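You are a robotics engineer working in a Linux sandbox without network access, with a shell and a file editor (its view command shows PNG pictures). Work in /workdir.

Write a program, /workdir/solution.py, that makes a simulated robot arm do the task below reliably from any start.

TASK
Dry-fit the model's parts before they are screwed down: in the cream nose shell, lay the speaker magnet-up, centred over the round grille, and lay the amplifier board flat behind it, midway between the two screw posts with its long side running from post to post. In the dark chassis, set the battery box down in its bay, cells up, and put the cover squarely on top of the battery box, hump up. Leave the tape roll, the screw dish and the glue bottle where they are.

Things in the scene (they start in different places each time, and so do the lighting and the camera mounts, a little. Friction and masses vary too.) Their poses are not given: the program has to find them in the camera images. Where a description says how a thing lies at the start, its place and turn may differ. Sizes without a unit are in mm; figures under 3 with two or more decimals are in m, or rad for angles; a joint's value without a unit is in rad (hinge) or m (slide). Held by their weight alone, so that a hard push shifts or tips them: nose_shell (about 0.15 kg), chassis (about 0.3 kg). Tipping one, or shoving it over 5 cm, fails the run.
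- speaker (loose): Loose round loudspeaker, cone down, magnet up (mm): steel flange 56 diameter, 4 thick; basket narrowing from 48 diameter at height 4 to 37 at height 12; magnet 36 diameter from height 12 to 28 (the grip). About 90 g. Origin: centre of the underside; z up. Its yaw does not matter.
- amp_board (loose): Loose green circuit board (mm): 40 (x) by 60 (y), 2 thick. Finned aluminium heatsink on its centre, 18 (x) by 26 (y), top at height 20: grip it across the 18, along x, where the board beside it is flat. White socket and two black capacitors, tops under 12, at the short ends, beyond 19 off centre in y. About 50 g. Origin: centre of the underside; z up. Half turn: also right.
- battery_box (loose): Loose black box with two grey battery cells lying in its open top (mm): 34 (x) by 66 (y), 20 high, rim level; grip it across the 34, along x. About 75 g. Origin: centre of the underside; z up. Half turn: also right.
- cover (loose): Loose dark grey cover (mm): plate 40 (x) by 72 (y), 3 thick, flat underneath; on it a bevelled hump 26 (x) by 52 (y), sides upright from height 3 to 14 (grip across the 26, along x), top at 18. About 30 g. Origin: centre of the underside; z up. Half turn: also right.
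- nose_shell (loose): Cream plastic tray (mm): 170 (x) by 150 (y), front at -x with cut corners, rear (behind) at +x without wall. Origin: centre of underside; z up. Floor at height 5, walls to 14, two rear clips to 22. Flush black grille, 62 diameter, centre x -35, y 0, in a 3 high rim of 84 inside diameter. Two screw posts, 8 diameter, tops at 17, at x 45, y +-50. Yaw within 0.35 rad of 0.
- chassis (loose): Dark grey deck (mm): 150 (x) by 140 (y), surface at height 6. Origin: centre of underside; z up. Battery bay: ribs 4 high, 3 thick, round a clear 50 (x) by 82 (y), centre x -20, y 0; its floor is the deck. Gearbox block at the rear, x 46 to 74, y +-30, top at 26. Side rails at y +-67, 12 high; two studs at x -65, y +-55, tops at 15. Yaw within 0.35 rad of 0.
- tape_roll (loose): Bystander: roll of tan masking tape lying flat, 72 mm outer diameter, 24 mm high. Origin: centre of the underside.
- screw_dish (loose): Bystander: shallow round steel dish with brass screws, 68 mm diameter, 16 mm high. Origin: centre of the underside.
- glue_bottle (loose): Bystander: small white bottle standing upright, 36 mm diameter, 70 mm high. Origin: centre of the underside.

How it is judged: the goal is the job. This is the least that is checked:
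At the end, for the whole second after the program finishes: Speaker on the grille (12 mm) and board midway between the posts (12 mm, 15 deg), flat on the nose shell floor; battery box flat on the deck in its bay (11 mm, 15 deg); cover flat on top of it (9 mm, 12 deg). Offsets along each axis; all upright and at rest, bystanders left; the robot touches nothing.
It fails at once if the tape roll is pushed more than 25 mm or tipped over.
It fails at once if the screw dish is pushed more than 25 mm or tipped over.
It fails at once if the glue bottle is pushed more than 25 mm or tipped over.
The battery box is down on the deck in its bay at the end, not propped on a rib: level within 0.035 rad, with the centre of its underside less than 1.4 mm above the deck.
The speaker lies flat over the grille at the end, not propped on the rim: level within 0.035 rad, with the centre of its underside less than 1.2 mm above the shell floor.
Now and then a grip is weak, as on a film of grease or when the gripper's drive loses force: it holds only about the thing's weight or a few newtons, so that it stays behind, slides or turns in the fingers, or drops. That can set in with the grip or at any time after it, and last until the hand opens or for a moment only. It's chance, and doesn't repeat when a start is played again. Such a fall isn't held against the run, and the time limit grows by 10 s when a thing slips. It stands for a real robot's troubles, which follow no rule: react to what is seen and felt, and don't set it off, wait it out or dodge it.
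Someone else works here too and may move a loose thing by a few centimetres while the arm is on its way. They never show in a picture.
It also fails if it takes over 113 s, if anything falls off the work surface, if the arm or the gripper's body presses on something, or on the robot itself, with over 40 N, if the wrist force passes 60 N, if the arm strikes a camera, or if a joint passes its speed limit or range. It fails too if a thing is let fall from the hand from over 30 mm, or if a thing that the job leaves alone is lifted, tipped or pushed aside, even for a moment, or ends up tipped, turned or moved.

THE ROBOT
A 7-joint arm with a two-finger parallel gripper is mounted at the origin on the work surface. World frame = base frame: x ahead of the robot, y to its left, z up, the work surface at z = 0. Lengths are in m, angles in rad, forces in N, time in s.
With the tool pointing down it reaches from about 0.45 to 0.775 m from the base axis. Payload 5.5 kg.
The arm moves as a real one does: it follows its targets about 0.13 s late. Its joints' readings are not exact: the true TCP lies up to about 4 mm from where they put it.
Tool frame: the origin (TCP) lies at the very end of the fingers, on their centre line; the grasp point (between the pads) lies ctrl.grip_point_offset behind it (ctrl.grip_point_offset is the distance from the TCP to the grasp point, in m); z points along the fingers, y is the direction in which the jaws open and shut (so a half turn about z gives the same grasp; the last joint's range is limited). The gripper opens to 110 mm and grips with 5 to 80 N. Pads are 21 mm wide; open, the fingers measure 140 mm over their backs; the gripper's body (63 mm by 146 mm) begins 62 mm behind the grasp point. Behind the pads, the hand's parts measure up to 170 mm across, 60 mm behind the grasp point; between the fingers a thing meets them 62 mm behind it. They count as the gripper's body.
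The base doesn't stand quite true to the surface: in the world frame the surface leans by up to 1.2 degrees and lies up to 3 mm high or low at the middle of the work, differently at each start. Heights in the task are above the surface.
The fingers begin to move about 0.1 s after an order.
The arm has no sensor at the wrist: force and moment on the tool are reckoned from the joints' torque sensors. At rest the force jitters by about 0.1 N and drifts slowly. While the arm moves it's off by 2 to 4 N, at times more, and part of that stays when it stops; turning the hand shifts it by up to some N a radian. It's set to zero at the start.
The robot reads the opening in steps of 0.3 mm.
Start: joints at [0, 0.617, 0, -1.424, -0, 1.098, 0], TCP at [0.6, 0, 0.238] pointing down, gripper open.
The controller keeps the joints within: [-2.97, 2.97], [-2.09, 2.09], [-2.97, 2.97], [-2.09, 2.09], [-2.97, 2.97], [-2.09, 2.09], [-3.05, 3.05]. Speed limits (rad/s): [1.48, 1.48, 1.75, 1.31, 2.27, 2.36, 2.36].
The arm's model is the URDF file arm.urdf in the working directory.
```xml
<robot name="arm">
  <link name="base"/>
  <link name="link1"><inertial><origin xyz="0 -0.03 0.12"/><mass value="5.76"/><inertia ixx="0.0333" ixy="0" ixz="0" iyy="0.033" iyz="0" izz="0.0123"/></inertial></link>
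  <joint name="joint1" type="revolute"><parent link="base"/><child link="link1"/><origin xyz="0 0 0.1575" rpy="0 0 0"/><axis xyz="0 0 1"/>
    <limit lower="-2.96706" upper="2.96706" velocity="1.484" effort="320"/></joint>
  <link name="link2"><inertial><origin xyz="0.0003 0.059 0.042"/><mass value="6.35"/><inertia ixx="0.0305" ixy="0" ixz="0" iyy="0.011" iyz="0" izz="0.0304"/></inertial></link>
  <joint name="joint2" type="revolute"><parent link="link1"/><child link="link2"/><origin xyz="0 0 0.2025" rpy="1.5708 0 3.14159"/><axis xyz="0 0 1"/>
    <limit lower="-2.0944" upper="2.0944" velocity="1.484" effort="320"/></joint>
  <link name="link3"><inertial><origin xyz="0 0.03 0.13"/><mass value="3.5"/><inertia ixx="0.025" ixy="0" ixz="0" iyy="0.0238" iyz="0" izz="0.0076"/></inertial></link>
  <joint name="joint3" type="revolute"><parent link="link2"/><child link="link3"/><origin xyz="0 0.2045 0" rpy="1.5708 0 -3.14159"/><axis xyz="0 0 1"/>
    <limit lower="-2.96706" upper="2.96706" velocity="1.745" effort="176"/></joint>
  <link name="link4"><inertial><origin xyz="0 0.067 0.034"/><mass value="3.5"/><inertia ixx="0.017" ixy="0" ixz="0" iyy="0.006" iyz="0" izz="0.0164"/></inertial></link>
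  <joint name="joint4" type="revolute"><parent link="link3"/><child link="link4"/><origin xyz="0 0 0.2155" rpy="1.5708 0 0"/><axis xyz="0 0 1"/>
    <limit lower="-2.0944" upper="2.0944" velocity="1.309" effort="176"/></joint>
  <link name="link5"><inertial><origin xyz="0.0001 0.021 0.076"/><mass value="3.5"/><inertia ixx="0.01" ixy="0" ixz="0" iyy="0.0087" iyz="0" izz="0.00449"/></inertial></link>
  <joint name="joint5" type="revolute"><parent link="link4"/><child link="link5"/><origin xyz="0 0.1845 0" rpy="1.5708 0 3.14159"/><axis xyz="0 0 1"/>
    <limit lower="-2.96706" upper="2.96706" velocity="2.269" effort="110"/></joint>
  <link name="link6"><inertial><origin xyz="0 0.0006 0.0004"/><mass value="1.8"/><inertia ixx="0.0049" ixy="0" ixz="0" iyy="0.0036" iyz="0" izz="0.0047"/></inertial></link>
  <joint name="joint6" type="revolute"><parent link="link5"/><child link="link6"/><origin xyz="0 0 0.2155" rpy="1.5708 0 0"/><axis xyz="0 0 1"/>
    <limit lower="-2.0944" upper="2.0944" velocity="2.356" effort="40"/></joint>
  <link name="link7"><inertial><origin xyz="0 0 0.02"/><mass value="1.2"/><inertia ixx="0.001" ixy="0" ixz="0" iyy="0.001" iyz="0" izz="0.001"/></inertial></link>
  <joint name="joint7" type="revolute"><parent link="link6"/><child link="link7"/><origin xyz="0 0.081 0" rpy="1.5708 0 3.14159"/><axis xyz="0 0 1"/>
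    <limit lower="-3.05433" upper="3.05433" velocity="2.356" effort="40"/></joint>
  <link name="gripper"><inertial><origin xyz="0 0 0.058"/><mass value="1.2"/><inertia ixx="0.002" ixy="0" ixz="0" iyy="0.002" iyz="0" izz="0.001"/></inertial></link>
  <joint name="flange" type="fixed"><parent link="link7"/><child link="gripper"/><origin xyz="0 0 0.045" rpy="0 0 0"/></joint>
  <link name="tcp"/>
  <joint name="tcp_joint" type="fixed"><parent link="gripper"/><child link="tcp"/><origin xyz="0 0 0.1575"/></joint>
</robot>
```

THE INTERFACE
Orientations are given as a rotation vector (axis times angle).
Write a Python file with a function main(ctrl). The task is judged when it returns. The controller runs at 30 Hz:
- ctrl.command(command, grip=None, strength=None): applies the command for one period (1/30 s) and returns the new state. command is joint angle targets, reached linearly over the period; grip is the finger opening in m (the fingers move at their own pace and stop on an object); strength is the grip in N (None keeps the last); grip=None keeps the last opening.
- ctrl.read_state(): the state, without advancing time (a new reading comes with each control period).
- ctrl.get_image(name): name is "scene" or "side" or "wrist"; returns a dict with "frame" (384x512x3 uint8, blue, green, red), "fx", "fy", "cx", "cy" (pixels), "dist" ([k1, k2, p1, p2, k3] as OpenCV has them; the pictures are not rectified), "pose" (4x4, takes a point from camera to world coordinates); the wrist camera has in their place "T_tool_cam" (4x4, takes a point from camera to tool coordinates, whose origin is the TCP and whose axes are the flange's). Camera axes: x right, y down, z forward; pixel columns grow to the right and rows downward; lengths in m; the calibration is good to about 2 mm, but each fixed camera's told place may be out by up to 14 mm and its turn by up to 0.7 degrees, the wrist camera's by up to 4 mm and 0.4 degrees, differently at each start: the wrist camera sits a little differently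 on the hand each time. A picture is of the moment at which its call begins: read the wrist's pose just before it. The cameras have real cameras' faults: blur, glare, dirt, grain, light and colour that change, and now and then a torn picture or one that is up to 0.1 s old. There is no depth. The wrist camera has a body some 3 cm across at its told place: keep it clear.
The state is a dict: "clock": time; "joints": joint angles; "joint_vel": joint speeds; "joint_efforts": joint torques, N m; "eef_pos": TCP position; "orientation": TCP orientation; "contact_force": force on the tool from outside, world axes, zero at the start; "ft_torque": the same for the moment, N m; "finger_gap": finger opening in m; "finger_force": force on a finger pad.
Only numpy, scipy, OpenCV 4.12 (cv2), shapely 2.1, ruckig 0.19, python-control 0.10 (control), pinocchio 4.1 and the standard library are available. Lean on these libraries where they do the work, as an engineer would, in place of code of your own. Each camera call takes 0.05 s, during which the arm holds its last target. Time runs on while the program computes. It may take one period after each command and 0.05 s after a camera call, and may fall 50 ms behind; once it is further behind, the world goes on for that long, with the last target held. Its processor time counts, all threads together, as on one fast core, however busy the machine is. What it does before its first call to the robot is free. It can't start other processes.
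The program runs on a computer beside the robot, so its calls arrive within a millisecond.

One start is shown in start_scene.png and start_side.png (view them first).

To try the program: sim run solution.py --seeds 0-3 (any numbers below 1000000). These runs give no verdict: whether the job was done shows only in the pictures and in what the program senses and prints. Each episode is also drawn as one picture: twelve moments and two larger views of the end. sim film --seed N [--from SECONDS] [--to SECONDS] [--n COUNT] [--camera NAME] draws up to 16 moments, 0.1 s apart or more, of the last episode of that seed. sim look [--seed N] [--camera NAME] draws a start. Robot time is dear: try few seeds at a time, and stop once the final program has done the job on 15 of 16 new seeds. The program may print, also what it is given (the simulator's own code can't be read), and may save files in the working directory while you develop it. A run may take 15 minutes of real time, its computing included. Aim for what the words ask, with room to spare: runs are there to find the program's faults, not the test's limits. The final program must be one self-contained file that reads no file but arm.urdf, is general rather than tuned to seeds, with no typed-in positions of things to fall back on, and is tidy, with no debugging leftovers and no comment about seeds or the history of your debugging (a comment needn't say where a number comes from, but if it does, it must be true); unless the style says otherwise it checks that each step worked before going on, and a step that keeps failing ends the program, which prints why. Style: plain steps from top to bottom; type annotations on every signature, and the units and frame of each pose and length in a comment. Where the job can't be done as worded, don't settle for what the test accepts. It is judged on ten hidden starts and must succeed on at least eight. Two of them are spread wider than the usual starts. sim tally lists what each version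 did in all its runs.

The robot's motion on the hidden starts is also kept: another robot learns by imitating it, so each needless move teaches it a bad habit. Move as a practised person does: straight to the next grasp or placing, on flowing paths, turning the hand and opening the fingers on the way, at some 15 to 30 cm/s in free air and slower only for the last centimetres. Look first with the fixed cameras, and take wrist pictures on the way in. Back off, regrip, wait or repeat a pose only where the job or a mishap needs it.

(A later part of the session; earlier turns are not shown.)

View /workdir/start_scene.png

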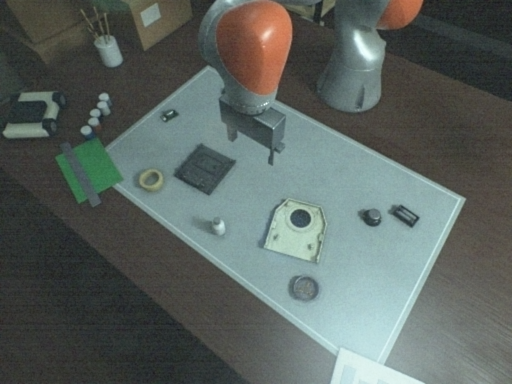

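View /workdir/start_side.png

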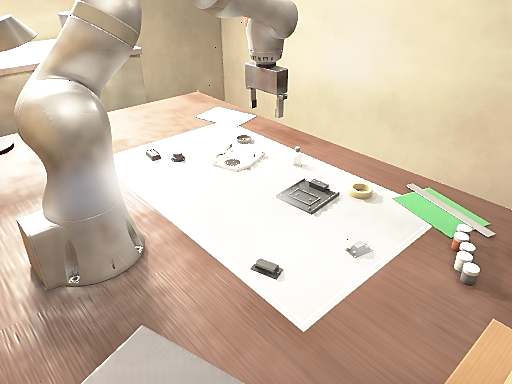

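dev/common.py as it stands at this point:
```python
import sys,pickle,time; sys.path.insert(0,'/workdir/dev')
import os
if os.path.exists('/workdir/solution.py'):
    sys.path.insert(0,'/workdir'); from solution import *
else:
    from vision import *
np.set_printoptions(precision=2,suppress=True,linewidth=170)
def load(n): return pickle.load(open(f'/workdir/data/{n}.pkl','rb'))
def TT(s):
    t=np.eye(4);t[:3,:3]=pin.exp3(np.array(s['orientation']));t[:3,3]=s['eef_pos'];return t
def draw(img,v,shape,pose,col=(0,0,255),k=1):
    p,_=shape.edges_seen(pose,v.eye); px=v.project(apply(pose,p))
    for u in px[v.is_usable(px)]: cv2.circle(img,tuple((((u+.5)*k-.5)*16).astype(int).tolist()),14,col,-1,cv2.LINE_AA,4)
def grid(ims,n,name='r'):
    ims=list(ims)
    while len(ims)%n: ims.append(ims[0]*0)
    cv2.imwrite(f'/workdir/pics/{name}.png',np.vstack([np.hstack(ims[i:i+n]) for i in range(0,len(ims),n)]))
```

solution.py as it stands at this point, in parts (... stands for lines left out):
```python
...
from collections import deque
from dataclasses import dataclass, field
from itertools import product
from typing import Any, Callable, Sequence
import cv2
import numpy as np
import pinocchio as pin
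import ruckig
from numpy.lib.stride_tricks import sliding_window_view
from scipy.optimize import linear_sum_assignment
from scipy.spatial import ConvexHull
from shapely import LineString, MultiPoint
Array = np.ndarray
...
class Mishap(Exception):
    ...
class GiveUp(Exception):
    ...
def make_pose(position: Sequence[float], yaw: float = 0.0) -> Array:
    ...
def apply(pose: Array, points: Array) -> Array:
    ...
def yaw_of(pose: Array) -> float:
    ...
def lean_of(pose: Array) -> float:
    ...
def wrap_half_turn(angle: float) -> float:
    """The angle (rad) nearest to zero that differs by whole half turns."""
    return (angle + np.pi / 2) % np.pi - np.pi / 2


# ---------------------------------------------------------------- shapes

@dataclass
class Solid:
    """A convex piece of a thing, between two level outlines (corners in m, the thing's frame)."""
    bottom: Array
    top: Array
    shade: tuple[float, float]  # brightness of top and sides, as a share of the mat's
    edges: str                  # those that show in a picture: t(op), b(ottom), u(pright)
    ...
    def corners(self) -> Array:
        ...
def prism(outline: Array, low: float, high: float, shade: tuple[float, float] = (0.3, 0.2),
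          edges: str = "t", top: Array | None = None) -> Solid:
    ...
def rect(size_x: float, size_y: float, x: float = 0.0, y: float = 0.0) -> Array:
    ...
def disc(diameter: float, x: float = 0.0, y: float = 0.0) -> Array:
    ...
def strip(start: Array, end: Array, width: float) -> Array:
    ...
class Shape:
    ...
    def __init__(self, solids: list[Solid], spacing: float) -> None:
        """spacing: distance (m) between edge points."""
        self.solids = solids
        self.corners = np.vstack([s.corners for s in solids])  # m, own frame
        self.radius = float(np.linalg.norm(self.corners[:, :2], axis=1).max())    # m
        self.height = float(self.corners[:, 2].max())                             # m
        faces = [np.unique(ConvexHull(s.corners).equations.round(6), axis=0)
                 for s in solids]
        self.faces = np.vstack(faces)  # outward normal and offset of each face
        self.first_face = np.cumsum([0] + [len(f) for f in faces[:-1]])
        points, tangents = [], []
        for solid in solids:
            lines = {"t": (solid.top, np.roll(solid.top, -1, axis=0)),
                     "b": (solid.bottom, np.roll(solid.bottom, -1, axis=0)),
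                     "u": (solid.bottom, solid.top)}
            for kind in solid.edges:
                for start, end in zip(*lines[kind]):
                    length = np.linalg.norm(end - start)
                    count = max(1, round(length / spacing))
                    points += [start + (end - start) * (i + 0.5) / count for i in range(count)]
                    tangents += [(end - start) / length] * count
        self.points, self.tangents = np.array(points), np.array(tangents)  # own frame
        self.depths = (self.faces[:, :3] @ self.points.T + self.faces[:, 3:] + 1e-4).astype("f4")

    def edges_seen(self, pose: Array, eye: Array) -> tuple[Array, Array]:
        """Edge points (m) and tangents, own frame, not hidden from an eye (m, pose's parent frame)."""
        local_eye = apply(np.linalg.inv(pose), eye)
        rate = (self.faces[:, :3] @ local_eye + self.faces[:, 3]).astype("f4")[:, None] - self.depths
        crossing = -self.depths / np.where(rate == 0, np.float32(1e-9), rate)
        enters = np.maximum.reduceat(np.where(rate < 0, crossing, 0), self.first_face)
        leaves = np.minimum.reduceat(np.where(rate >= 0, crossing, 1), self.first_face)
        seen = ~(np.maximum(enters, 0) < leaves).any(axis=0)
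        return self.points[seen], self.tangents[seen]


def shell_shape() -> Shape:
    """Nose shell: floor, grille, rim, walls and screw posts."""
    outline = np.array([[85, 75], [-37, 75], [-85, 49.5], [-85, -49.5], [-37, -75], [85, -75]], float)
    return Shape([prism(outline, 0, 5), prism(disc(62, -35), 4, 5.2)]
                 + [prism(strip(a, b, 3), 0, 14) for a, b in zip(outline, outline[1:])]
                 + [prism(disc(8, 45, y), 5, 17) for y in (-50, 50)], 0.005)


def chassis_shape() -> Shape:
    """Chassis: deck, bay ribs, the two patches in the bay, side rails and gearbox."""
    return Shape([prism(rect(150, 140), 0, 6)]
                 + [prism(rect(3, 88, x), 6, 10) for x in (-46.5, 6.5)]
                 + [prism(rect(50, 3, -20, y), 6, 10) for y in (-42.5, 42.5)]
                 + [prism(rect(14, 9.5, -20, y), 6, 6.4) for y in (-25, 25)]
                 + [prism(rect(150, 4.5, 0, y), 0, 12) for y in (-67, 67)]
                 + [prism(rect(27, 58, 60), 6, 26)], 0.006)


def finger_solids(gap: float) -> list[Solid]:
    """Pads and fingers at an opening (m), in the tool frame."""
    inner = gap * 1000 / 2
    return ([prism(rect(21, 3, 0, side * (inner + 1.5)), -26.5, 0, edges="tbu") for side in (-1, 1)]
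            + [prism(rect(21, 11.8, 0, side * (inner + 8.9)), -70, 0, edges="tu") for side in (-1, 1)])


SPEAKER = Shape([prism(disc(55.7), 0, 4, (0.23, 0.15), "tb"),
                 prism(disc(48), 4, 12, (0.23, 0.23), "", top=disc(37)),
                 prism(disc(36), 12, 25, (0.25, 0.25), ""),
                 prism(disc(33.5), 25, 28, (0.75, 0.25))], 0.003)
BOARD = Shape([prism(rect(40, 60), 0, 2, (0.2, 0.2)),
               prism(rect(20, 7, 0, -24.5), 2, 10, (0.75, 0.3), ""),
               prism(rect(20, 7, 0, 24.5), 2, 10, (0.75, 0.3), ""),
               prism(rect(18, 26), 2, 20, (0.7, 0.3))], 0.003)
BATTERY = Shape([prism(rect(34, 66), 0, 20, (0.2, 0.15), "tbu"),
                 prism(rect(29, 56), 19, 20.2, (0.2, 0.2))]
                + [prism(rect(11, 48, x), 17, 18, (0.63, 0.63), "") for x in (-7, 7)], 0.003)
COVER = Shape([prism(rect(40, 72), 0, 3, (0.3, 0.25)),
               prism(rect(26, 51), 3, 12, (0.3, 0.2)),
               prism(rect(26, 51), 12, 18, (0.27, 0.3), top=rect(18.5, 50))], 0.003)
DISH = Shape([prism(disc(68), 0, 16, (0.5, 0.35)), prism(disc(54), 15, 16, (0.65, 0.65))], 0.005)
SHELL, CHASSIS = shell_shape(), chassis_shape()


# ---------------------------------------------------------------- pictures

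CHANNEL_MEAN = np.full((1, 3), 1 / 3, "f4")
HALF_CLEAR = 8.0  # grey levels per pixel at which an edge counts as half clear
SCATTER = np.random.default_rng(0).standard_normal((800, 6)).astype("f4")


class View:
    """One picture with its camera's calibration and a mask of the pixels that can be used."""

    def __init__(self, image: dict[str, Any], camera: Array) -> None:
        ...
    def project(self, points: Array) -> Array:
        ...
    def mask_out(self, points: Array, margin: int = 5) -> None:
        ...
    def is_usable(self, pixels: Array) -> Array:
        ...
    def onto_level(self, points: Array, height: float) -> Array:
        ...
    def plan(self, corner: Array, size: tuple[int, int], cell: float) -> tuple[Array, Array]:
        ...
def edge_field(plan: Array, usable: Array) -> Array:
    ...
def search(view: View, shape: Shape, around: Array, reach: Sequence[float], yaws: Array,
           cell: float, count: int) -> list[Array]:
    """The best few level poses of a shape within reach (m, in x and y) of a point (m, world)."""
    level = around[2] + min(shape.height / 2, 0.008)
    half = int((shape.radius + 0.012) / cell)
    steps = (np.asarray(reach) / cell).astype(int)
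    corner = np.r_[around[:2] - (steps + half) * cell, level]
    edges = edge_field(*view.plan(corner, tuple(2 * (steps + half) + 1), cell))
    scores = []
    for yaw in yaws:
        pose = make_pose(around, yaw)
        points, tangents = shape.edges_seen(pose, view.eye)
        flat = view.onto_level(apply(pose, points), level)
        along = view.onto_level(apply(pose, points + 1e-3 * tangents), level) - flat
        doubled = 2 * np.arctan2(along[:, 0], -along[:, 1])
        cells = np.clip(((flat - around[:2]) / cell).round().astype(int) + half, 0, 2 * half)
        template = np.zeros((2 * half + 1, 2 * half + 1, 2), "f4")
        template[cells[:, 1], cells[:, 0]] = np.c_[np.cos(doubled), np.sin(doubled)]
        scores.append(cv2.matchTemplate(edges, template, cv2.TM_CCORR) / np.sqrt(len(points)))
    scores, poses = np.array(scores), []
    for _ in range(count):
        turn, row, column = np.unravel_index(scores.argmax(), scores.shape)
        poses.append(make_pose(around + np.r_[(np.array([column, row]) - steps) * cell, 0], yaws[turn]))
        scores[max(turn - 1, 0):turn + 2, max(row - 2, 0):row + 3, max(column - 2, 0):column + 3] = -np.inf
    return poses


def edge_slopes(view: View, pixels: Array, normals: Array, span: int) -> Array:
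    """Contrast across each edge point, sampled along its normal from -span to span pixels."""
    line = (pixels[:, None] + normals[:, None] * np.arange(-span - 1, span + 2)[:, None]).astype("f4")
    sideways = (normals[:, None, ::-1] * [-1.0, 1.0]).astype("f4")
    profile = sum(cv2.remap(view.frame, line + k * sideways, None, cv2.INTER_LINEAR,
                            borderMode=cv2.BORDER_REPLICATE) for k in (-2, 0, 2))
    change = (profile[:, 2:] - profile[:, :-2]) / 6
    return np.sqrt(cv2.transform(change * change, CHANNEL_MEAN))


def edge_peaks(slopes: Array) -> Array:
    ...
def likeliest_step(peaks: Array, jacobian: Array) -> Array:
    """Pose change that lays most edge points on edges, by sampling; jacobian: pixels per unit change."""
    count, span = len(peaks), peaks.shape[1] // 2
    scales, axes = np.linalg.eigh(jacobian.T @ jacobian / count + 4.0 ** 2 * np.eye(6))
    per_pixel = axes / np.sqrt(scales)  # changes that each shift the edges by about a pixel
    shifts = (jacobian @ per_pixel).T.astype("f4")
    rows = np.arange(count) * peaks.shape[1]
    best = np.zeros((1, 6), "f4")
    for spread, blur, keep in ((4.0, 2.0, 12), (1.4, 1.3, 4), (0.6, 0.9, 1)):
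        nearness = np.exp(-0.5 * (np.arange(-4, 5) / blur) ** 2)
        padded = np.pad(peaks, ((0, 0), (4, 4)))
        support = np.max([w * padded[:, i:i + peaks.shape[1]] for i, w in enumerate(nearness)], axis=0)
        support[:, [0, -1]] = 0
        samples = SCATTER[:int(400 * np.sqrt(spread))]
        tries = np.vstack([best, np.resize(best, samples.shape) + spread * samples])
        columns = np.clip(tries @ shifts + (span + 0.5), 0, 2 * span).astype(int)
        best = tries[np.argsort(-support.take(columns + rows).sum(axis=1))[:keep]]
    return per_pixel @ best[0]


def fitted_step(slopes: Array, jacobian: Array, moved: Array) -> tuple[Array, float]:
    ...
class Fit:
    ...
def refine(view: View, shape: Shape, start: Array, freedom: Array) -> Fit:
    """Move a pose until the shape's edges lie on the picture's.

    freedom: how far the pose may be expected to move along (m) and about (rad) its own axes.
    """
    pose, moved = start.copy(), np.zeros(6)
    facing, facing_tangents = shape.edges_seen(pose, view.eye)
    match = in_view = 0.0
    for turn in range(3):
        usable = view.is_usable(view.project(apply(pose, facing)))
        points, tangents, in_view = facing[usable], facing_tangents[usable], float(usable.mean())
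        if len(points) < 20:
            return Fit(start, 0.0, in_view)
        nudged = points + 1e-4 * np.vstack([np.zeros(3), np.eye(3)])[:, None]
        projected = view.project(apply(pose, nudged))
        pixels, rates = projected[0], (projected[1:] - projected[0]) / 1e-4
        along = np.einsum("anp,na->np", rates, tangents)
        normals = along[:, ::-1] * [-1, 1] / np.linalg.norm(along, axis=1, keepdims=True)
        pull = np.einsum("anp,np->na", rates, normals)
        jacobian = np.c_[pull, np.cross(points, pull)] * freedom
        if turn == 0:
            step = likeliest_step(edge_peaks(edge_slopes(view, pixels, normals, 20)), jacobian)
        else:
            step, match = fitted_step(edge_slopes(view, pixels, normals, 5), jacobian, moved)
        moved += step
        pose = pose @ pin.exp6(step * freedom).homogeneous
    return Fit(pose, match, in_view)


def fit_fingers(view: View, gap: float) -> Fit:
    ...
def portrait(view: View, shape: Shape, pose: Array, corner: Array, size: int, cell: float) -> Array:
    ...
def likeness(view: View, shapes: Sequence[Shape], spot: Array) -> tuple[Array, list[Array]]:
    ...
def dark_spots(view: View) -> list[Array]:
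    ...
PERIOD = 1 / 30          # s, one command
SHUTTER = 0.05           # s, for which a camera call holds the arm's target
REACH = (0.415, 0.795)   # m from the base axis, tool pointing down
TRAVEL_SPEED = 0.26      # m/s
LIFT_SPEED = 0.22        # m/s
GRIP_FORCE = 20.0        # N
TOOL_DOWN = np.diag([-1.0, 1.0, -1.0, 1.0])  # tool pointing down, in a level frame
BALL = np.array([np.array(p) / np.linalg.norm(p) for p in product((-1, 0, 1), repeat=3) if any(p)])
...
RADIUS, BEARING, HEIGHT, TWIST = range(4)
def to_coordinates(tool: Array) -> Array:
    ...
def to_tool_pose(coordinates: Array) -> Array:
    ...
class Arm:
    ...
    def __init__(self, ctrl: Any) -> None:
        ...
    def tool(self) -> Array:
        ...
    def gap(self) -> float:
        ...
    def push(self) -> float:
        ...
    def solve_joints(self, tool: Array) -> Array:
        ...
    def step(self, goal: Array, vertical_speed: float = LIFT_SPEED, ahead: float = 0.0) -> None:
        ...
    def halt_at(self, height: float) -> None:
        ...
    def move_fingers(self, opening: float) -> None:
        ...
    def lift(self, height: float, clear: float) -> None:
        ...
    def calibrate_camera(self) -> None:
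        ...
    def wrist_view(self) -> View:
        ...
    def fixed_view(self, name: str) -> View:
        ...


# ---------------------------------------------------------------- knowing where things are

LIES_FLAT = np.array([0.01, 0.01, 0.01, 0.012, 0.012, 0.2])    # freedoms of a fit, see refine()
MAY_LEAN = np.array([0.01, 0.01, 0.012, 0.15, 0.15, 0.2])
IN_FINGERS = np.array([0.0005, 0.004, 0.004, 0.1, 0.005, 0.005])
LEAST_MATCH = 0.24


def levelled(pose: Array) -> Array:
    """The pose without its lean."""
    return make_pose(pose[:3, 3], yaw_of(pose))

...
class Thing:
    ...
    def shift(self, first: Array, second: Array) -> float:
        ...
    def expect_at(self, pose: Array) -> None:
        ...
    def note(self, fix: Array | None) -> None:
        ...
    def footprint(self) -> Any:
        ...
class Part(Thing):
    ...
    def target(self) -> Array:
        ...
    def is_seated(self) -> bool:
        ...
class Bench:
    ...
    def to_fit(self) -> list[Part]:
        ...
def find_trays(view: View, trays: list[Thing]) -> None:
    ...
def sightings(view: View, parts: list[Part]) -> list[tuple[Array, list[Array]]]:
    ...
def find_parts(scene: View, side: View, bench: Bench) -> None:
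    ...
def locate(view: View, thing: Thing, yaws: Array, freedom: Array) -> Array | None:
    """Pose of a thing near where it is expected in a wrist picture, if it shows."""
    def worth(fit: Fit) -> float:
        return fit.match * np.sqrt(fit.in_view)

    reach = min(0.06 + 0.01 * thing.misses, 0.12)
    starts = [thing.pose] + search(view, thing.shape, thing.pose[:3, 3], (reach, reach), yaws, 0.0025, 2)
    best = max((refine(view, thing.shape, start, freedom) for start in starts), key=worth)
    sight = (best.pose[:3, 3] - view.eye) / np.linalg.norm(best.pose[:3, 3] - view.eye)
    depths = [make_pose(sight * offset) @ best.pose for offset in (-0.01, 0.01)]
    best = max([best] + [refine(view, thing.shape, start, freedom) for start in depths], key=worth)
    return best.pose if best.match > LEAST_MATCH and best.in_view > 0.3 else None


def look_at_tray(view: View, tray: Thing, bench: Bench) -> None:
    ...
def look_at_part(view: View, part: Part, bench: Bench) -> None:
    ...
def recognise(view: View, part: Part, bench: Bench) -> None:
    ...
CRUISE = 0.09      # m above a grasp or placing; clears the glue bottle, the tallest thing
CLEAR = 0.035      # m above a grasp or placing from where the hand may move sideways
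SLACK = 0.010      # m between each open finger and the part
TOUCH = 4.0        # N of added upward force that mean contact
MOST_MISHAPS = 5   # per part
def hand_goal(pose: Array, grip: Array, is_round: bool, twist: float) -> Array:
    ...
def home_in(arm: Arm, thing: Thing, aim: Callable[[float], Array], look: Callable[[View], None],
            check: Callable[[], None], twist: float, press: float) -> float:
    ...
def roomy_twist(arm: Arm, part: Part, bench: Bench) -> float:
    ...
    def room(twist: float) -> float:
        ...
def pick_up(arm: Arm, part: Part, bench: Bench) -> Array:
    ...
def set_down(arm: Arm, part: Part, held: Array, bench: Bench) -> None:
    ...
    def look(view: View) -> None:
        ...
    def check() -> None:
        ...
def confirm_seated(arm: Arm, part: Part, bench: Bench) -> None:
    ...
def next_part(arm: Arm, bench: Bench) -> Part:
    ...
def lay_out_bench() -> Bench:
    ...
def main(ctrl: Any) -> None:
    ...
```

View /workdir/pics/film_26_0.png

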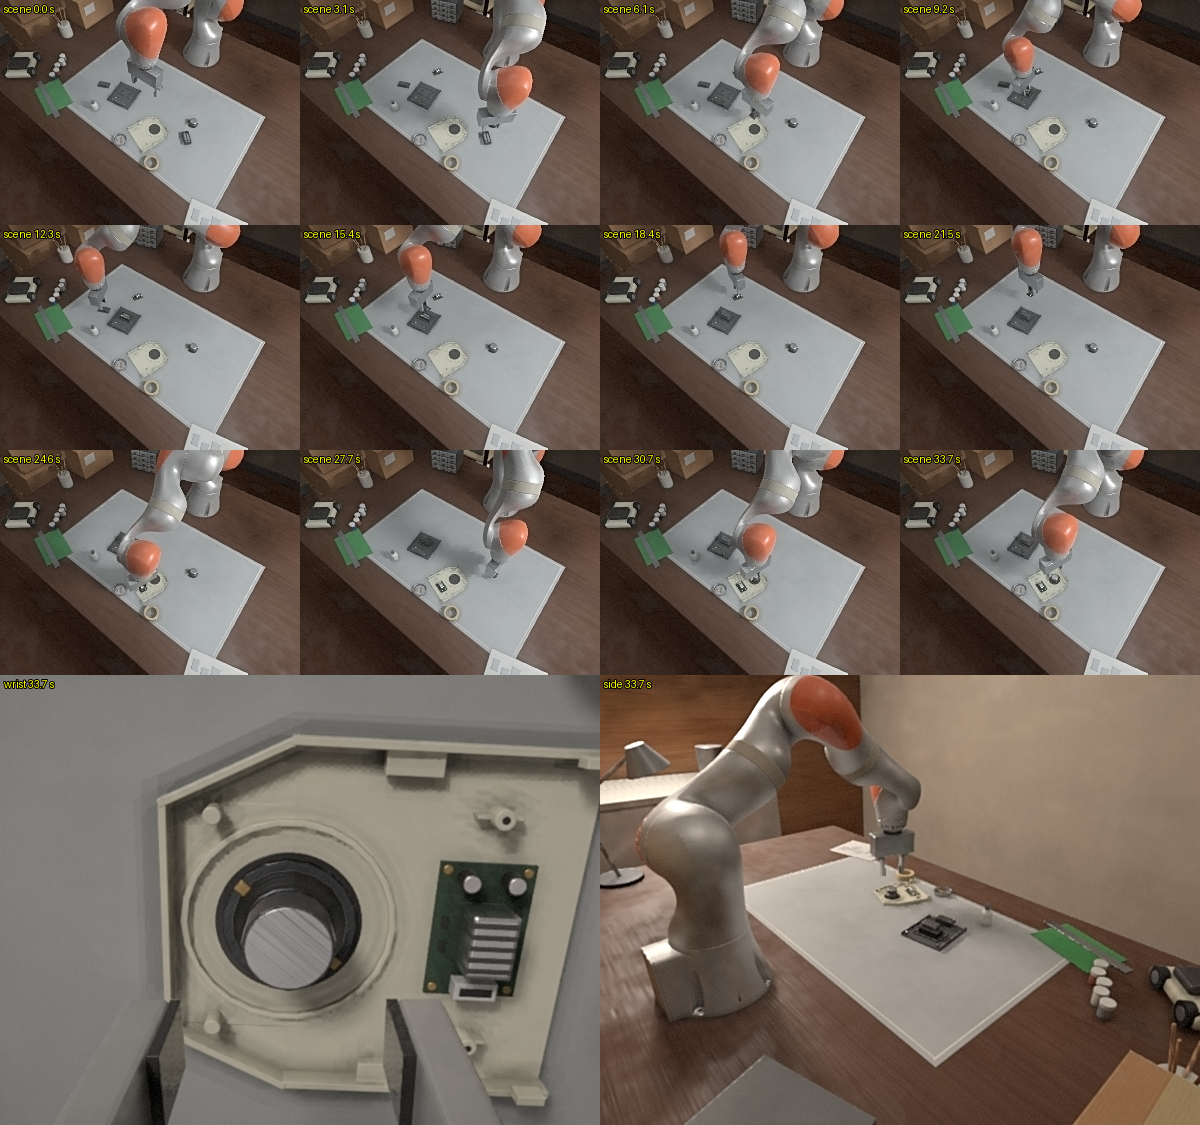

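```bash
cd /workdir; cat > dev/frames.py <<'E'
from common import *
SH={'speaker':SPEAKER,'amplifier board':BOARD,'battery box':BATTERY,'cover':COVER,'nose shell':SHELL,'chassis':CHASSIS}
def items(seed):
    log=load(f'r{seed}'); prev=[]
    for l in log:
        if l[0]=='cmd': prev=prev[-1:]+[l[3]]
        if l[0]=='img': im,st=l[2],l[3]
        if l[0]=='loc':
            v=View(im,l[4]); v.usable=np.unpackbits(l[5]).reshape(384,512)
            yield st,im,v,l
if __name__=='__main__':
    ims=[]; t0,t1=map(float,sys.argv[2:4])
    for st,im,v,l in items(sys.argv[1]):
        if t0<=st['clock']<=t1:
            g=im['frame']//np.where(v.usable>0,1,1).astype('u1')[...,None]
            if l[3] is not None: draw(g,v,SH[l[1]],l[3])
            cv2.putText(g,'%.2f %s h%.0f'%(st['clock'],l[1],st['eef_pos'][2]*1e3),(5,20),0,.6,(255,0,0),2); ims.append(g)
    k=max(1,-(-len(ims)//12)); grid(ims[::k],4 if len(ims)>9 else 3)
E
python3 dev/frames.py 0 1 3.3; cp pics/r.png pics/r2.png; python3 dev/frames.py 0 14 18.5
```

View /workdir/pics/r2.png

View /workdir/pics/r.png

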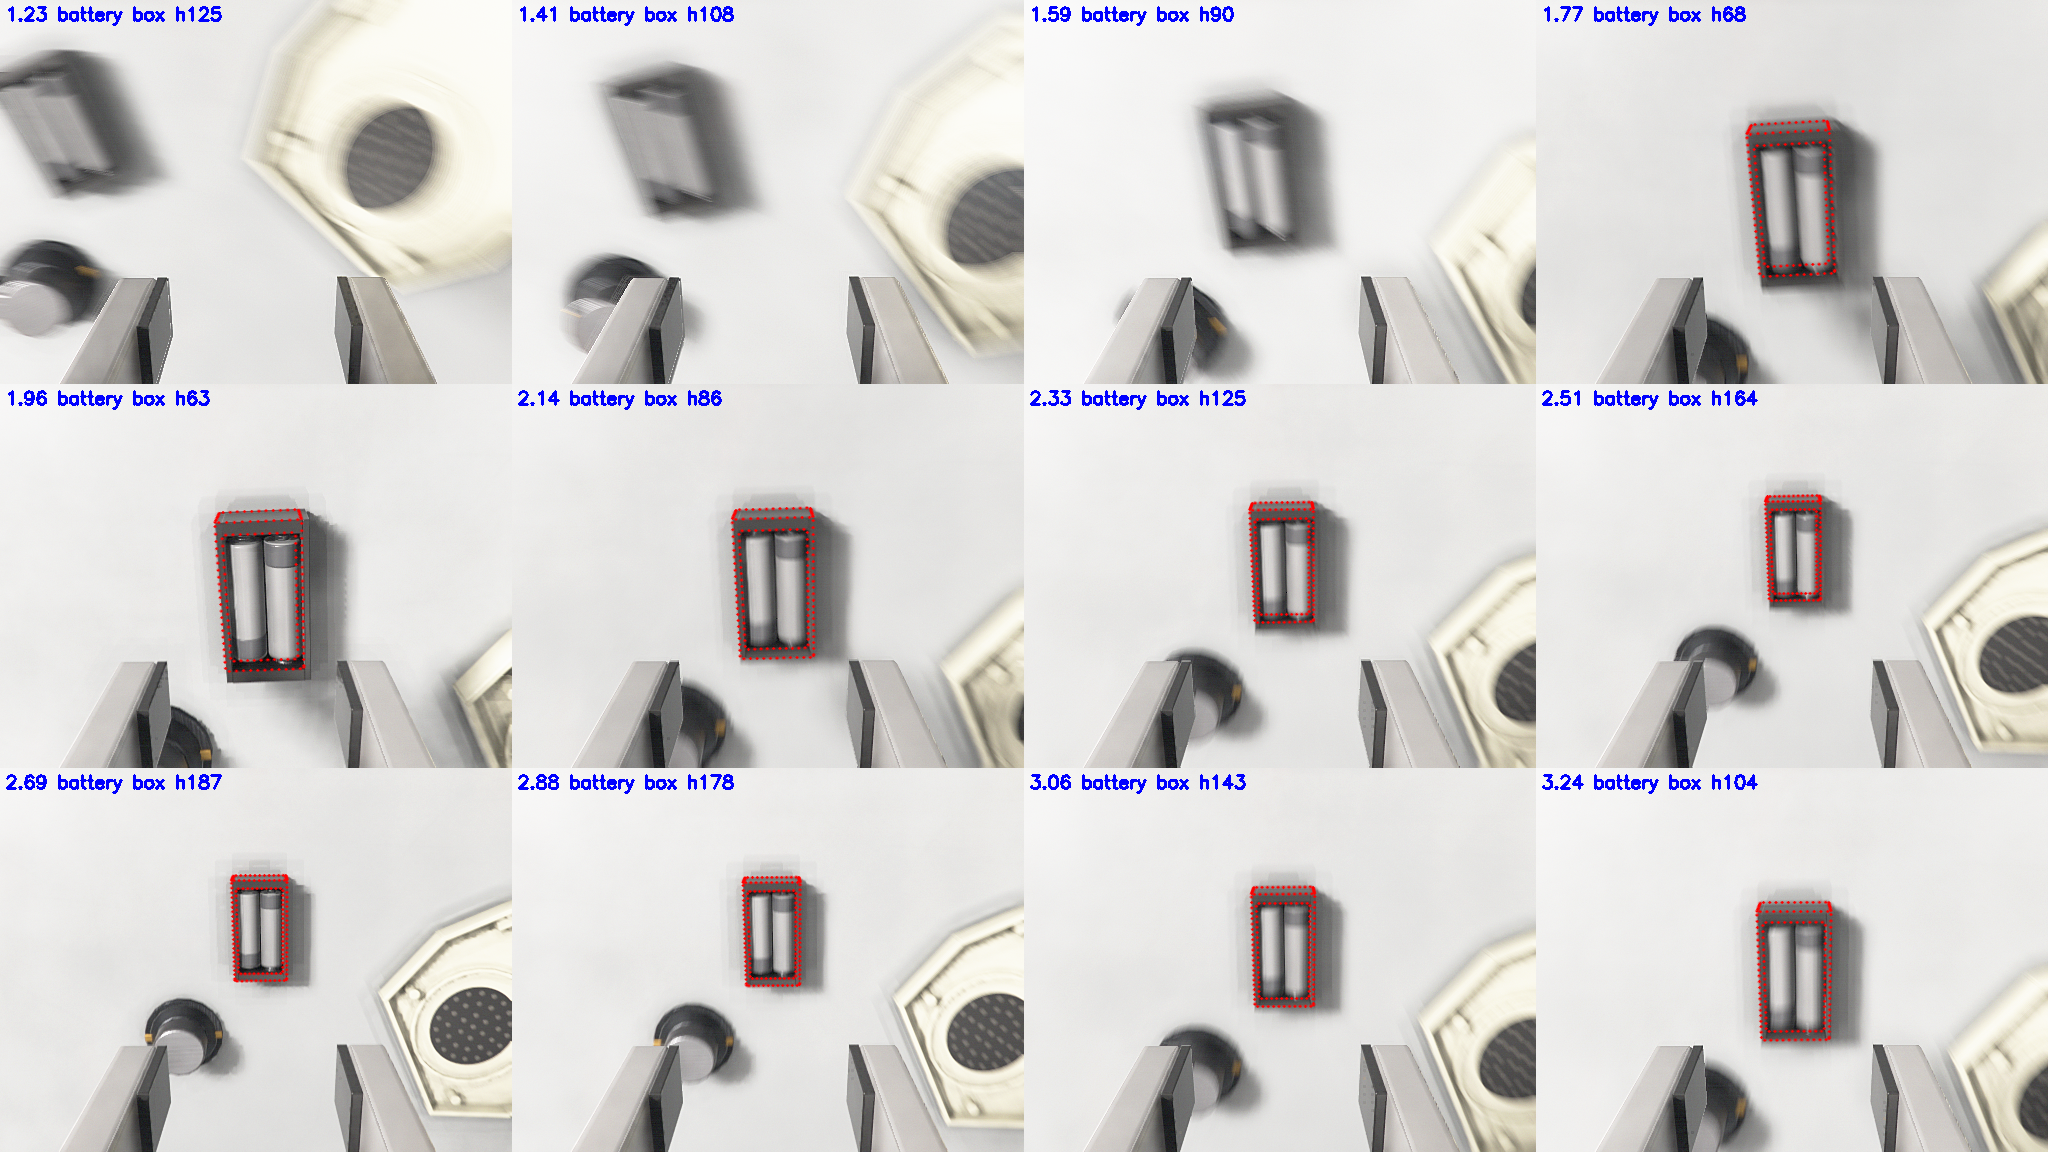

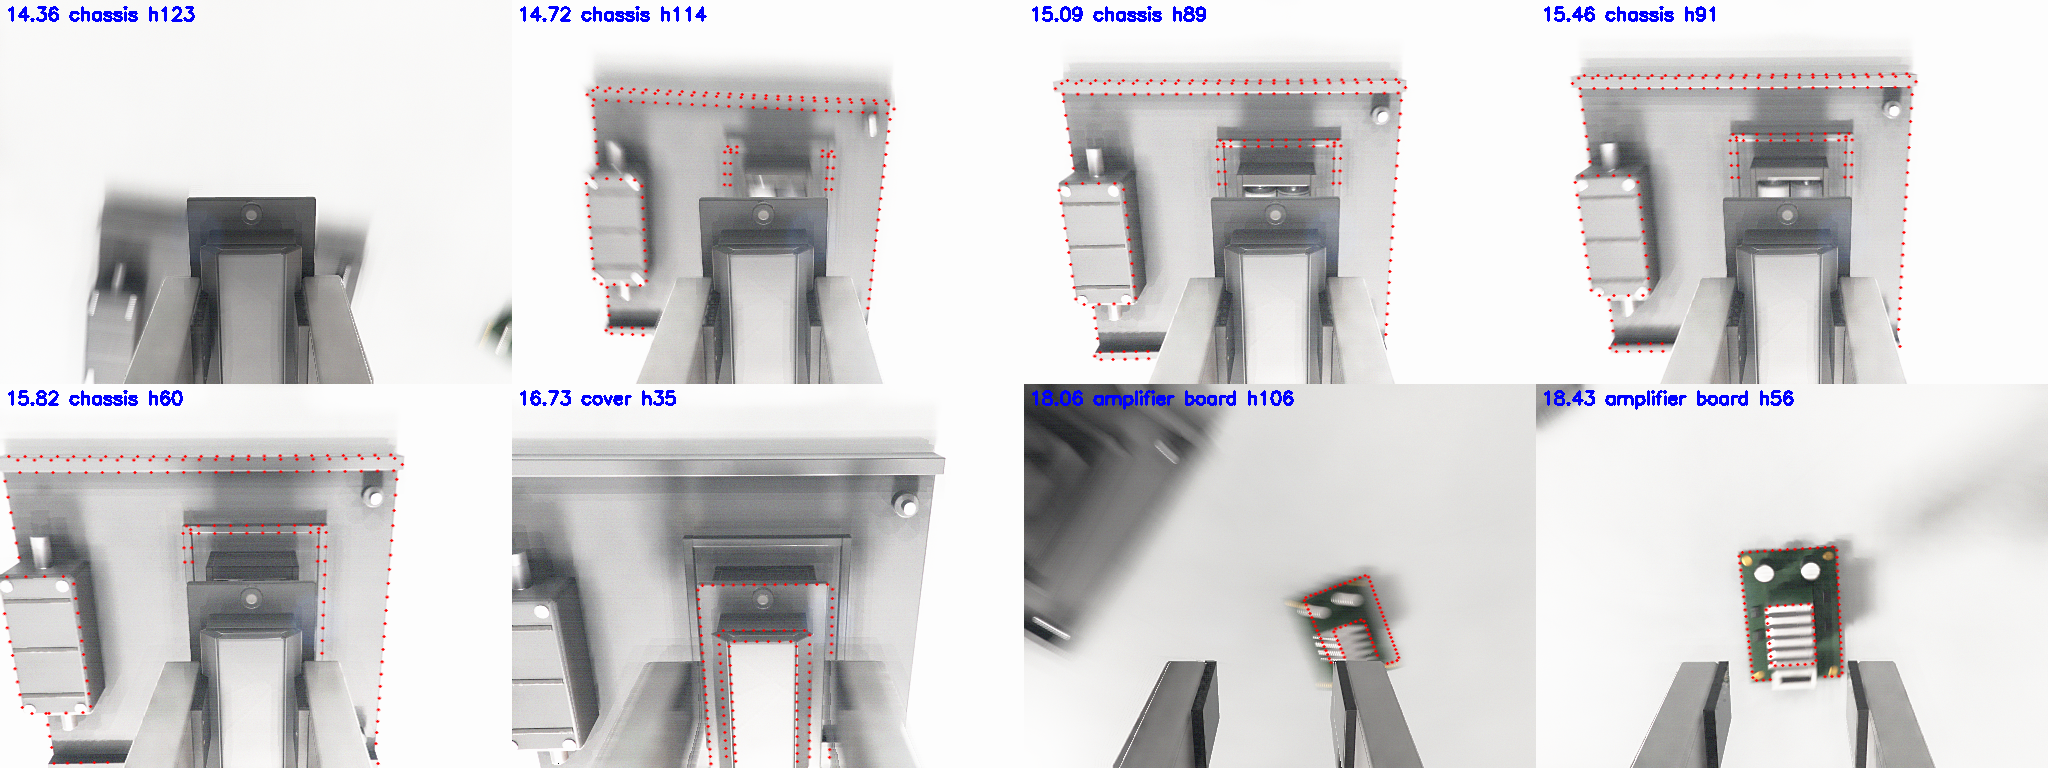

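```bash
cd /workdir; export OMP_NUM_THREADS=1 OPENBLAS_NUM_THREADS=1; cat > dev/bench.py <<'E'
from common import *
from frames import items,SH
import multiprocessing as mp, types
N={0:['nose shell','battery box','speaker','chassis','cover','amplifier board'],7:['chassis','cover','amplifier board','nose shell','speaker','battery box'],5:['nose shell','cover','battery box','chassis','speaker','amplifier board']}
G={0:[(676.4,81.7,6.3,-19.5),(586.7,252.1,7.5,136.5),(491.2,232,6.8,0),(576,-178.7,2.6,8.9),(592.1,-328.8,1,25.2),(388.4,-234.4,1.8,67.1)],
5:[(473,-66.2,0,-8.7),(645.6,292.5,7,84),(379,437.6,8.6,5),(552.3,175.4,4.6,-18.4),(425.4,-244,-3.6,0),(308.6,-351.3,-4.5,88.8)],
7:[(673,139.2,6.7,12.8),(574.3,254,7.9,87.4),(355.5,436.4,9,88.7),(575,-81.9,2.4,-11),(395.5,-237,-3.2,0),(452.9,-373.2,-3.5,154)]}
def gp(g): return make_pose(np.array(g[:3])/1000,np.radians(g[3]))
model=pin.buildModelFromUrdf('arm.urdf'); data=model.createData()
def vel(st): return pin.computeFrameJacobian(model,data,st['joints'],model.getFrameId('tcp'),pin.LOCAL_WORLD_ALIGNED)@st['joint_vel']
D=[]
for sd in (0,5,7):
    d=load(f's{sd}'); im=d['wrist'][0]; cam=np.linalg.inv(fit_fingers(View(im,im['T_tool_cam']),.1105).pose)@im['T_tool_cam']
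    for i,s,im in load(f'h{sd}')[0]:
        if i<0: continue
        T=TT(s); v=View(im,T@cam)
        for so in finger_solids(s['finger_gap']): v.mask_out(apply(T,so.corners))
        D.append((N[sd][i],v,gp(G[sd][i]),vel(s)))
for st,im,v,l in items('0a'):
    g=gp(G[0][N[0].index(l[1])])
    if np.linalg.norm((l[2]-g)[:2,3])<.06 and np.linalg.norm(vel(st)[:2])<.14: D.append((l[1],v,g,vel(st)))
def run(subs):
    src=open('/workdir/solution.py').read()
    for a,b in subs:
        assert a in src,a; src=src.replace(a,b)
    S=types.ModuleType('x'); sys.modules['x']=S; exec(src,S.__dict__); b=S.lay_out_bench(); T={t.name:t for t in b.parts+b.trays}; R={}; t0=time.time(); Z=[]
    rng=np.random.default_rng(1)
    for n,v,g,ve in D:
        tray=T[n] in b.trays
        for dz in(-.012,0,.012):
            T[n].expect_at(make_pose(g[:3,3]+[*rng.uniform(-.02,.02,2),dz*(.6 if tray else 1)],yaw_of(g)+rng.uniform(-.06,.06)))
            yaws=yaw_of(T[n].pose)+np.linspace(-.16,.16,5) if tray else np.zeros(1) if n=='speaker' else np.arange(16)*np.pi/16
            f=S.locate(v,T[n],yaws,S.LIES_FLAT)
            e=None if f is None else (f-g)[:3,3]*1000-ve[:3]*12
            r=R.setdefault(n[:7],[0,0,0]); r[0]+=1
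            if e is None: r[1]+=1
            elif np.hypot(*e[:2])>3 or abs(e[2])>5: r[2]+=1
            else: Z.append((ve[2],e[2]+ve[2]*12,np.hypot(*e[:2])))
    Z=np.array(Z)
    return f'{R} lag {np.polyfit(Z[:,0],Z[:,1],1)} {(time.time()-t0)/len(D)/3*1e3:.0f}ms'
def go(V):
    with mp.Pool(4) as p:
        for k,r in zip(V,p.map(run,list(V.values()))): print(k,r)
E
cp data/r0.pkl data/r0a.pkl; cat > dev/b1.py <<'E'
from bench import *
hc=lambda x:[('HALF_CLEAR = 8.0','HALF_CLEAR = %f'%x),('LEAST_MATCH = 0.24','LEAST_MATCH = %f'%(.24*18/(10+x)))]
noin=[('19, 20.2, (0.2, 0.2))','19, 20.2, (0.2, 0.2), "")')]
reg=lambda x:[('4.0 ** 2 * np.eye(6)','%f ** 2 * np.eye(6)'%x)]
go({'base':[],'hc20':hc(20),'noin':noin,'noin hc20':noin+hc(20),'reg2':reg(2),'reg2 noin':reg(2)+noin,'reg2 noin hc20':reg(2)+noin+hc(20),'reg1.2 noin':reg(1.2)+noin})
E
python3 dev/b1.py
```

```text
base {'nose sh': [90, 0, 0], 'battery': [93, 3, 20], 'speaker': [75, 0, 1], 'chassis': [105, 0, 5], 'cover': [84, 0, 3], 'amplifi': [78, 0, 0]} lag [ 5.77 -0.3 ] 44ms
hc20 {'nose sh': [90, 0, 0], 'battery': [93, 3, 17], 'speaker': [75, 0, 2], 'chassis': [105, 3, 5], 'cover': [84, 0, 4], 'amplifi': [78, 0, 0]} lag [ 5.65 -0.31] 46ms
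noin {'nose sh': [90, 0, 0], 'battery': [93, 2, 36], 'speaker': [75, 0, 1], 'chassis': [105, 0, 5], 'cover': [84, 0, 3], 'amplifi': [78, 0, 0]} lag [ 6.02 -0.21] 45ms
noin hc20 {'nose sh': [90, 0, 0], 'battery': [93, 3, 43], 'speaker': [75, 0, 2], 'chassis': [105, 3, 5], 'cover': [84, 0, 4], 'amplifi': [78, 0, 0]} lag [ 4.74 -0.24] 43ms
reg2 {'nose sh': [90, 0, 0], 'battery': [93, 3, 18], 'speaker': [75, 0, 1], 'chassis': [105, 0, 5], 'cover': [84, 0, 4], 'amplifi': [78, 0, 0]} lag [ 6.29 -0.29] 42ms
reg2 noin {'nose sh': [90, 0, 0], 'battery': [93, 3, 39], 'speaker': [75, 0, 1], 'chassis': [105, 0, 5], 'cover': [84, 0, 4], 'amplifi': [78, 0, 0]} lag [ 5.22 -0.25] 41ms
reg2 noin hc20 {'nose sh': [90, 0, 0], 'battery': [93, 3, 50], 'speaker': [75, 0, 0], 'chassis': [105, 3, 3], 'cover': [84, 0, 4], 'amplifi': [78, 0, 0]} lag [ 4.74 -0.25] 42ms
reg1.2 noin {'nose sh': [90, 0, 0], 'battery': [93, 3, 43], 'speaker': [75, 0, 2], 'chassis': [105, 0, 6], 'cover': [84, 0, 5], 'amplifi': [78, 0, 1]} lag [ 5.15 -0.26] 42ms
```

```bash
cd /workdir; export OMP_NUM_THREADS=1 OPENBLAS_NUM_THREADS=1; cat > dev/b2.py <<'E'
from bench import *
b=lay_out_bench(); T={t.name:t for t in b.parts+b.trays}
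for k,(n,v,g,ve) in enumerate(D):
    if n not in('battery box','cover','chassis'): continue
    o=[]
    for dz in(-.012,0,.012):
        T[n].expect_at(make_pose(g[:3,3]+[.01,.01,dz],yaw_of(g)))
        f=locate(v,T[n],np.arange(16)*np.pi/16 if n!='chassis' else yaw_of(g)+np.linspace(-.16,.16,5),LIES_FLAT)
        if f is None: continue
        e=(f-g)[:3,3]*1000-ve[:3]*12
        if np.hypot(*e[:2])>3 or abs(e[2])>5: o.append((dz,e,round(refine(v,T[n].shape,f,LIES_FLAT/10).match,2)))
    if o: print(k,n,'v',ve[:3],'true %.2f'%refine(v,T[n].shape,g,LIES_FLAT/[3,3,3,1,1,10]).match,o)
E
python3 dev/b2.py
```

```text
10 battery box v [-0.    0.   -0.07] true 0.49 [(-0.012, array([ -2.85,  -1.46, -14.24]), 0.49)]
46 cover v [-0.   -0.   -0.07] true 0.41 [(-0.012, array([  4.16, -19.45, -29.08]), 0.27)]
51 battery box v [-0.   -0.   -0.16] true 0.35 [(-0.012, array([ -5.55,   4.  , -20.08]), 0.35), (0.012, array([ 4.22, -3.24, 19.48]), 0.33)]
109 battery box v [-0.01  0.03 -0.11] true 0.31 [(-0.012, array([ -4.2 ,  -1.6 , -18.33]), 0.32), (0, array([ -4.03,  -1.61, -17.65]), 0.32), (0.012, array([ -4.17,  -1.58, -18.38]), 0.32)]
111 battery box v [0.02 0.01 0.2 ] true 0.45 [(-0.012, array([ -4.19,  -1.44, -22.05]), 0.45), (0, array([-1.06, -0.39, -7.04]), 0.45), (0.012, array([-1.12, -0.4 , -7.04]), 0.45)]
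112 battery box v [0.02 0.01 0.23] true 0.43 [(-0.012, array([ -4.34,  -1.46, -23.69]), 0.44), (0, array([ -4.13,  -1.37, -22.09]), 0.44), (0.012, array([ -4.51,  -1.57, -25.4 ]), 0.44)]
113 battery box v [0.01 0.01 0.2 ] true 0.42 [(-0.012, array([ -4.71,  -1.5 , -27.71]), 0.45), (0, array([-0.9 , -0.02, -6.25]), 0.43), (0.012, array([-0.86, -0.02, -6.09]), 0.43)]
114 battery box v [0.   0.   0.04] true 0.53 [(-0.012, array([ -4.7 ,  -1.32, -26.3 ]), 0.54)]
117 battery box v [ 0.    0.   -0.21] true 0.41 [(-0.012, array([ -4.51,  -1.81, -16.23]), 0.41), (0.012, array([ -4.5 ,  -1.85, -16.34]), 0.41)]
123 chassis v [ 0.02 -0.    0.18] true 0.35 [(-0.012, array([-0.46, -0.13, -5.66]), 0.36), (0, array([-0.78, -0.15, -6.29]), 0.36), (0.012, array([-0.54, -0.1 , -5.83]), 0.35)]
127 chassis v [ 0.   -0.   -0.15] true 0.32 [(0.012, array([-0.54,  4.35, -1.83]), 0.27)]
129 chassis v [ 0.   -0.   -0.07] true 0.36 [(0, array([-1.81,  0.12, -5.33]), 0.34)]
130 cover v [ 0.02 -0.13 -0.13] true 0.28 [(0, array([-1.28,  3.27, -3.37]), 0.28), (0.012, array([-1.29,  3.41, -3.99]), 0.28)]
133 cover v [ 0.02 -0.    0.2 ] true 0.35 [(-0.012, array([-0.76,  0.92, -7.19]), 0.35), (0, array([-0.72,  0.82, -6.9 ]), 0.35), (0.012, array([-0.71,  0.79, -6.82]), 0.35)]
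140 chassis v [-0.05  0.12 -0.11] true 0.27 [(0.012, array([ 0.79, -4.65, -1.31]), 0.25)]
145 chassis v [-0.    0.01 -0.1 ] true 0.38 [(0.012, array([38.23,  6.08, -3.95]), 0.27)]
```

```bash
cd /workdir; export OMP_NUM_THREADS=1 OPENBLAS_NUM_THREADS=1; python3 - <<'E'
exec(open('dev/ed.py').read())
rep("# those that show in a picture: t(op), b(ottom), u(pright)","# those that show: t(op), b(ottom), u(pright); capital if darker inside")
rep("points, tangents = [], []","points, tangents, lighter = [], [], []")
rep('''zip(*lines[kind]):
                    length = np.linalg.norm(end - start)
''','''zip(*lines[kind.lower()]):
                    length = np.linalg.norm(end - start)
                    outward = ((start + end) / 2 - solid.corners.mean(axis=0)) * [1, 1, 0]
''')
rep('''[(end - start) / length] * count
        self.points, self.tangents = np.array(points), np.array(tangents)  # own frame
''','''[(end - start) / length] * count
                    lighter += [outward * kind.isupper()] * count
        self.points, self.tangents = np.array(points), np.array(tangents)  # own frame
        self.lighter = np.array(lighter)  # towards the lighter side of each edge; zero if unknown
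''')
rep('''eye: Array) -> tuple[Array, Array]:
        """Edge points (m) and tangents, own frame, not hidden from an eye (m, pose's parent frame)."""''','''eye: Array) -> Array:
        """Indices of the edge points that the shape does not hide from an eye (m, world)."""''')
rep('''        seen = ~(np.maximum(enters, 0) < leaves).any(axis=0)
        return self.points[seen], self.tangents[seen]''','''        return np.flatnonzero(~(np.maximum(enters, 0) < leaves).any(axis=0))''')
rep('''        points, tangents = shape.edges_seen(pose, view.eye)
''','''        seen = shape.edges_seen(pose, view.eye)
        points, tangents = shape.points[seen], shape.tangents[seen]
''')
rep("facing, facing_tangents = shape","facing = shape")
rep('''        usable = view.is_usable(view.project(apply(pose, facing)))
        points, tangents, in_view = facing[usable], facing_tangents[usable], float(usable.mean())
''','''        seen = facing[view.is_usable(view.project(apply(pose, shape.points[facing])))]
        points, in_view = shape.points[seen], len(seen) / len(facing)
''')
rep('rates, tangents)','rates, shape.tangents[seen])')
rep('''* freedom
        if turn''','''* freedom
        signs = np.sign((pull * shape.lighter[seen]).sum(axis=1))
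        if turn''')
rep("pixels, normals, 20)","pixels, normals, signs, 20)");rep("pixels, normals, 5)","pixels, normals, signs, 5)")
rep('''normals: Array, span: int) -> Array:
    """Contrast across each edge point, sampled along its normal from -span to span pixels."""''','''normals: Array, signs: Array, span: int) -> Array:
    """Contrast across each edge point, sampled along its normal from -span to span pixels.

    signs: whether the picture should get lighter (1) or darker (-1) along the normal, or either (0).
    """''')
rep('''    return np.sqrt(cv2.transform(change * change, CHANNEL_MEAN))''','''    wrong_way = cv2.transform(change, CHANNEL_MEAN) * signs[:, None] < 0
    return np.sqrt(cv2.transform(change * change, CHANNEL_MEAN)) * np.where(wrong_way, 0.15, 1).astype("f4")''')
rep('(0.23, 0.15), "tb"','(0.23, 0.15), "TB"'); rep('0, 2, (0.2, 0.2))','0, 2, (0.2, 0.2), "T")'); rep('(0.2, 0.15), "tbu"','(0.2, 0.15), "TBU"'); rep('20.2, (0.2, 0.2))','20.2, (0.2, 0.2), "T")'); rep('(0.3, 0.25))','(0.3, 0.25), "T")')
rep('prism(disc(62, -35), 4, 5.2)','prism(disc(62, -35), 4, 5.2, edges="T")'); rep('prism(rect(150, 140), 0, 6)','prism(rect(150, 140), 0, 6, edges="T")')
save()
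E
sed -i 's/p,_=shape.edges_seen(pose,v.eye)/p=shape.points[shape.edges_seen(pose,v.eye)]/' dev/common.py
cat > dev/b1.py <<'E'
from bench import *
hc=lambda x:[('HALF_CLEAR = 8.0','HALF_CLEAR = %f'%x),('LEAST_MATCH = 0.24','LEAST_MATCH = %f'%(.18*18/(10+x)))]
cells=[('17, 18, (0.63, 0.63), "") for x in (-7, 7)]','17, 18, (0.63, 0.63), "") for x in (-7, 7)]+[prism(rect(1.5,46),13,14,edges="T")]'),
 ('BATTERY = Shape([prism(rect(34, 66), 0, 20, (0.2, 0.15), "TBU"),','BATTERY = Shape([prism(rect(34, 66), 0, 20, (0.2, 0.15), "TBU"),')]
w0=[('wrong_way, 0.15','wrong_way, 0.0')]
tt=[('"TBU"','"tBU"')]
go({'base':hc(8),'hc16':hc(16),'hc30':hc(30),'w0':hc(8)+w0,'w0 hc16':hc(16)+w0,'noin':hc(16)+[('20.2, (0.2, 0.2), "T"','20.2, (0.2, 0.2), ""')],'in t':hc(16)+[('20.2, (0.2, 0.2), "T"','20.2, (0.2, 0.2), "t"')],'3st':hc(16)+[('0.0025, 2)','0.0025, 3)')]})
E
python3 dev/b1.py; python3 dev/b2.py
```

```text
base {'nose sh': [90, 0, 0], 'battery': [93, 3, 9], 'speaker': [75, 0, 1], 'chassis': [105, 0, 8], 'cover': [84, 0, 4], 'amplifi': [78, 0, 2]} lag [ 5.46 -0.18] 46ms
hc16 {'nose sh': [90, 0, 0], 'battery': [93, 3, 9], 'speaker': [75, 0, 2], 'chassis': [105, 0, 4], 'cover': [84, 0, 4], 'amplifi': [78, 0, 3]} lag [ 6.02 -0.16] 46ms
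hc30 {'nose sh': [90, 0, 1], 'battery': [93, 3, 10], 'speaker': [75, 0, 1], 'chassis': [105, 0, 5], 'cover': [84, 0, 4], 'amplifi': [78, 0, 3]} lag [ 5.66 -0.21] 45ms
w0 {'nose sh': [90, 0, 0], 'battery': [93, 3, 9], 'speaker': [75, 0, 3], 'chassis': [105, 0, 7], 'cover': [84, 0, 4], 'amplifi': [78, 0, 0]} lag [ 5.37 -0.18] 46ms
w0 hc16 {'nose sh': [90, 0, 0], 'battery': [93, 3, 9], 'speaker': [75, 0, 3], 'chassis': [105, 0, 4], 'cover': [84, 0, 4], 'amplifi': [78, 0, 0]} lag [ 6.24 -0.16] 47ms
noin {'nose sh': [90, 0, 0], 'battery': [93, 1, 55], 'speaker': [75, 0, 2], 'chassis': [105, 0, 4], 'cover': [84, 0, 4], 'amplifi': [78, 0, 3]} lag [ 4.21 -0.13] 44ms
in t {'nose sh': [90, 0, 0], 'battery': [93, 3, 30], 'speaker': [75, 0, 2], 'chassis': [105, 0, 4], 'cover': [84, 0, 4], 'amplifi': [78, 0, 3]} lag [ 4.85 -0.17] 46ms
3st {'nose sh': [90, 0, 0], 'battery': [93, 3, 9], 'speaker': [75, 0, 1], 'chassis': [105, 0, 3], 'cover': [84, 0, 4], 'amplifi': [78, 0, 3]} lag [ 5.97 -0.17] 51ms
51 battery box v [-0.   -0.   -0.16] true 0.33 [(0.012, array([ 4.18, -3.24, 19.3 ]), 0.3)]
53 battery box v [ 0. -0. -0.] true 0.56 [(0.012, array([ -3.24,  -2.25, -12.62]), 0.5)]
83 cover v [ 0.  0. -0.] true 0.55 [(-0.012, array([0.85, 2.3 , 5.61]), 0.57)]
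111 battery box v [0.02 0.01 0.2 ] true 0.42 [(-0.012, array([-1.13, -0.39, -7.19]), 0.43), (0, array([-1.07, -0.38, -7.07]), 0.43), (0.012, array([-1.13, -0.4 , -7.09]), 0.42)]
112 battery box v [0.02 0.01 0.23] true 0.40 [(-0.012, array([-1.06, -0.23, -7.81]), 0.42), (0, array([-1.06, -0.23, -7.85]), 0.42), (0.012, array([-1.17, -0.3 , -8.32]), 0.41)]
113 battery box v [0.01 0.01 0.2 ] true 0.42 [(-0.012, array([-0.89, -0.  , -6.09]), 0.42), (0, array([-0.77,  0.08, -5.25]), 0.42), (0.012, array([-0.74,  0.09, -5.35]), 0.42)]
123 chassis v [ 0.02 -0.    0.18] true 0.35 [(-0.012, array([-0.51, -0.16, -5.58]), 0.36), (0, array([-0.82, -0.19, -6.32]), 0.37), (0.012, array([-0.53, -0.15, -5.77]), 0.36)]
129 chassis v [ 0.   -0.   -0.07] true 0.36 [(-0.012, array([-1.91,  0.16, -5.98]), 0.34)]
130 cover v [ 0.02 -0.13 -0.13] true 0.28 [(0, array([-1.28,  3.27, -3.37]), 0.28), (0.012, array([-1.29,  3.41, -3.99]), 0.28)]
133 cover v [ 0.02 -0.    0.2 ] true 0.35 [(-0.012, array([-0.76,  0.92, -7.19]), 0.35), (0, array([-0.74,  0.88, -7.04]), 0.35), (0.012, array([-0.75,  0.9 , -7.16]), 0.35)]
140 chassis v [-0.05  0.12 -0.11] true 0.23 [(0.012, array([ 0.81, -4.54, -1.31]), 0.25)]
145 chassis v [-0.    0.01 -0.1 ] true 0.39 [(0.012, array([38.46,  6.19, -4.22]), 0.27)]
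```

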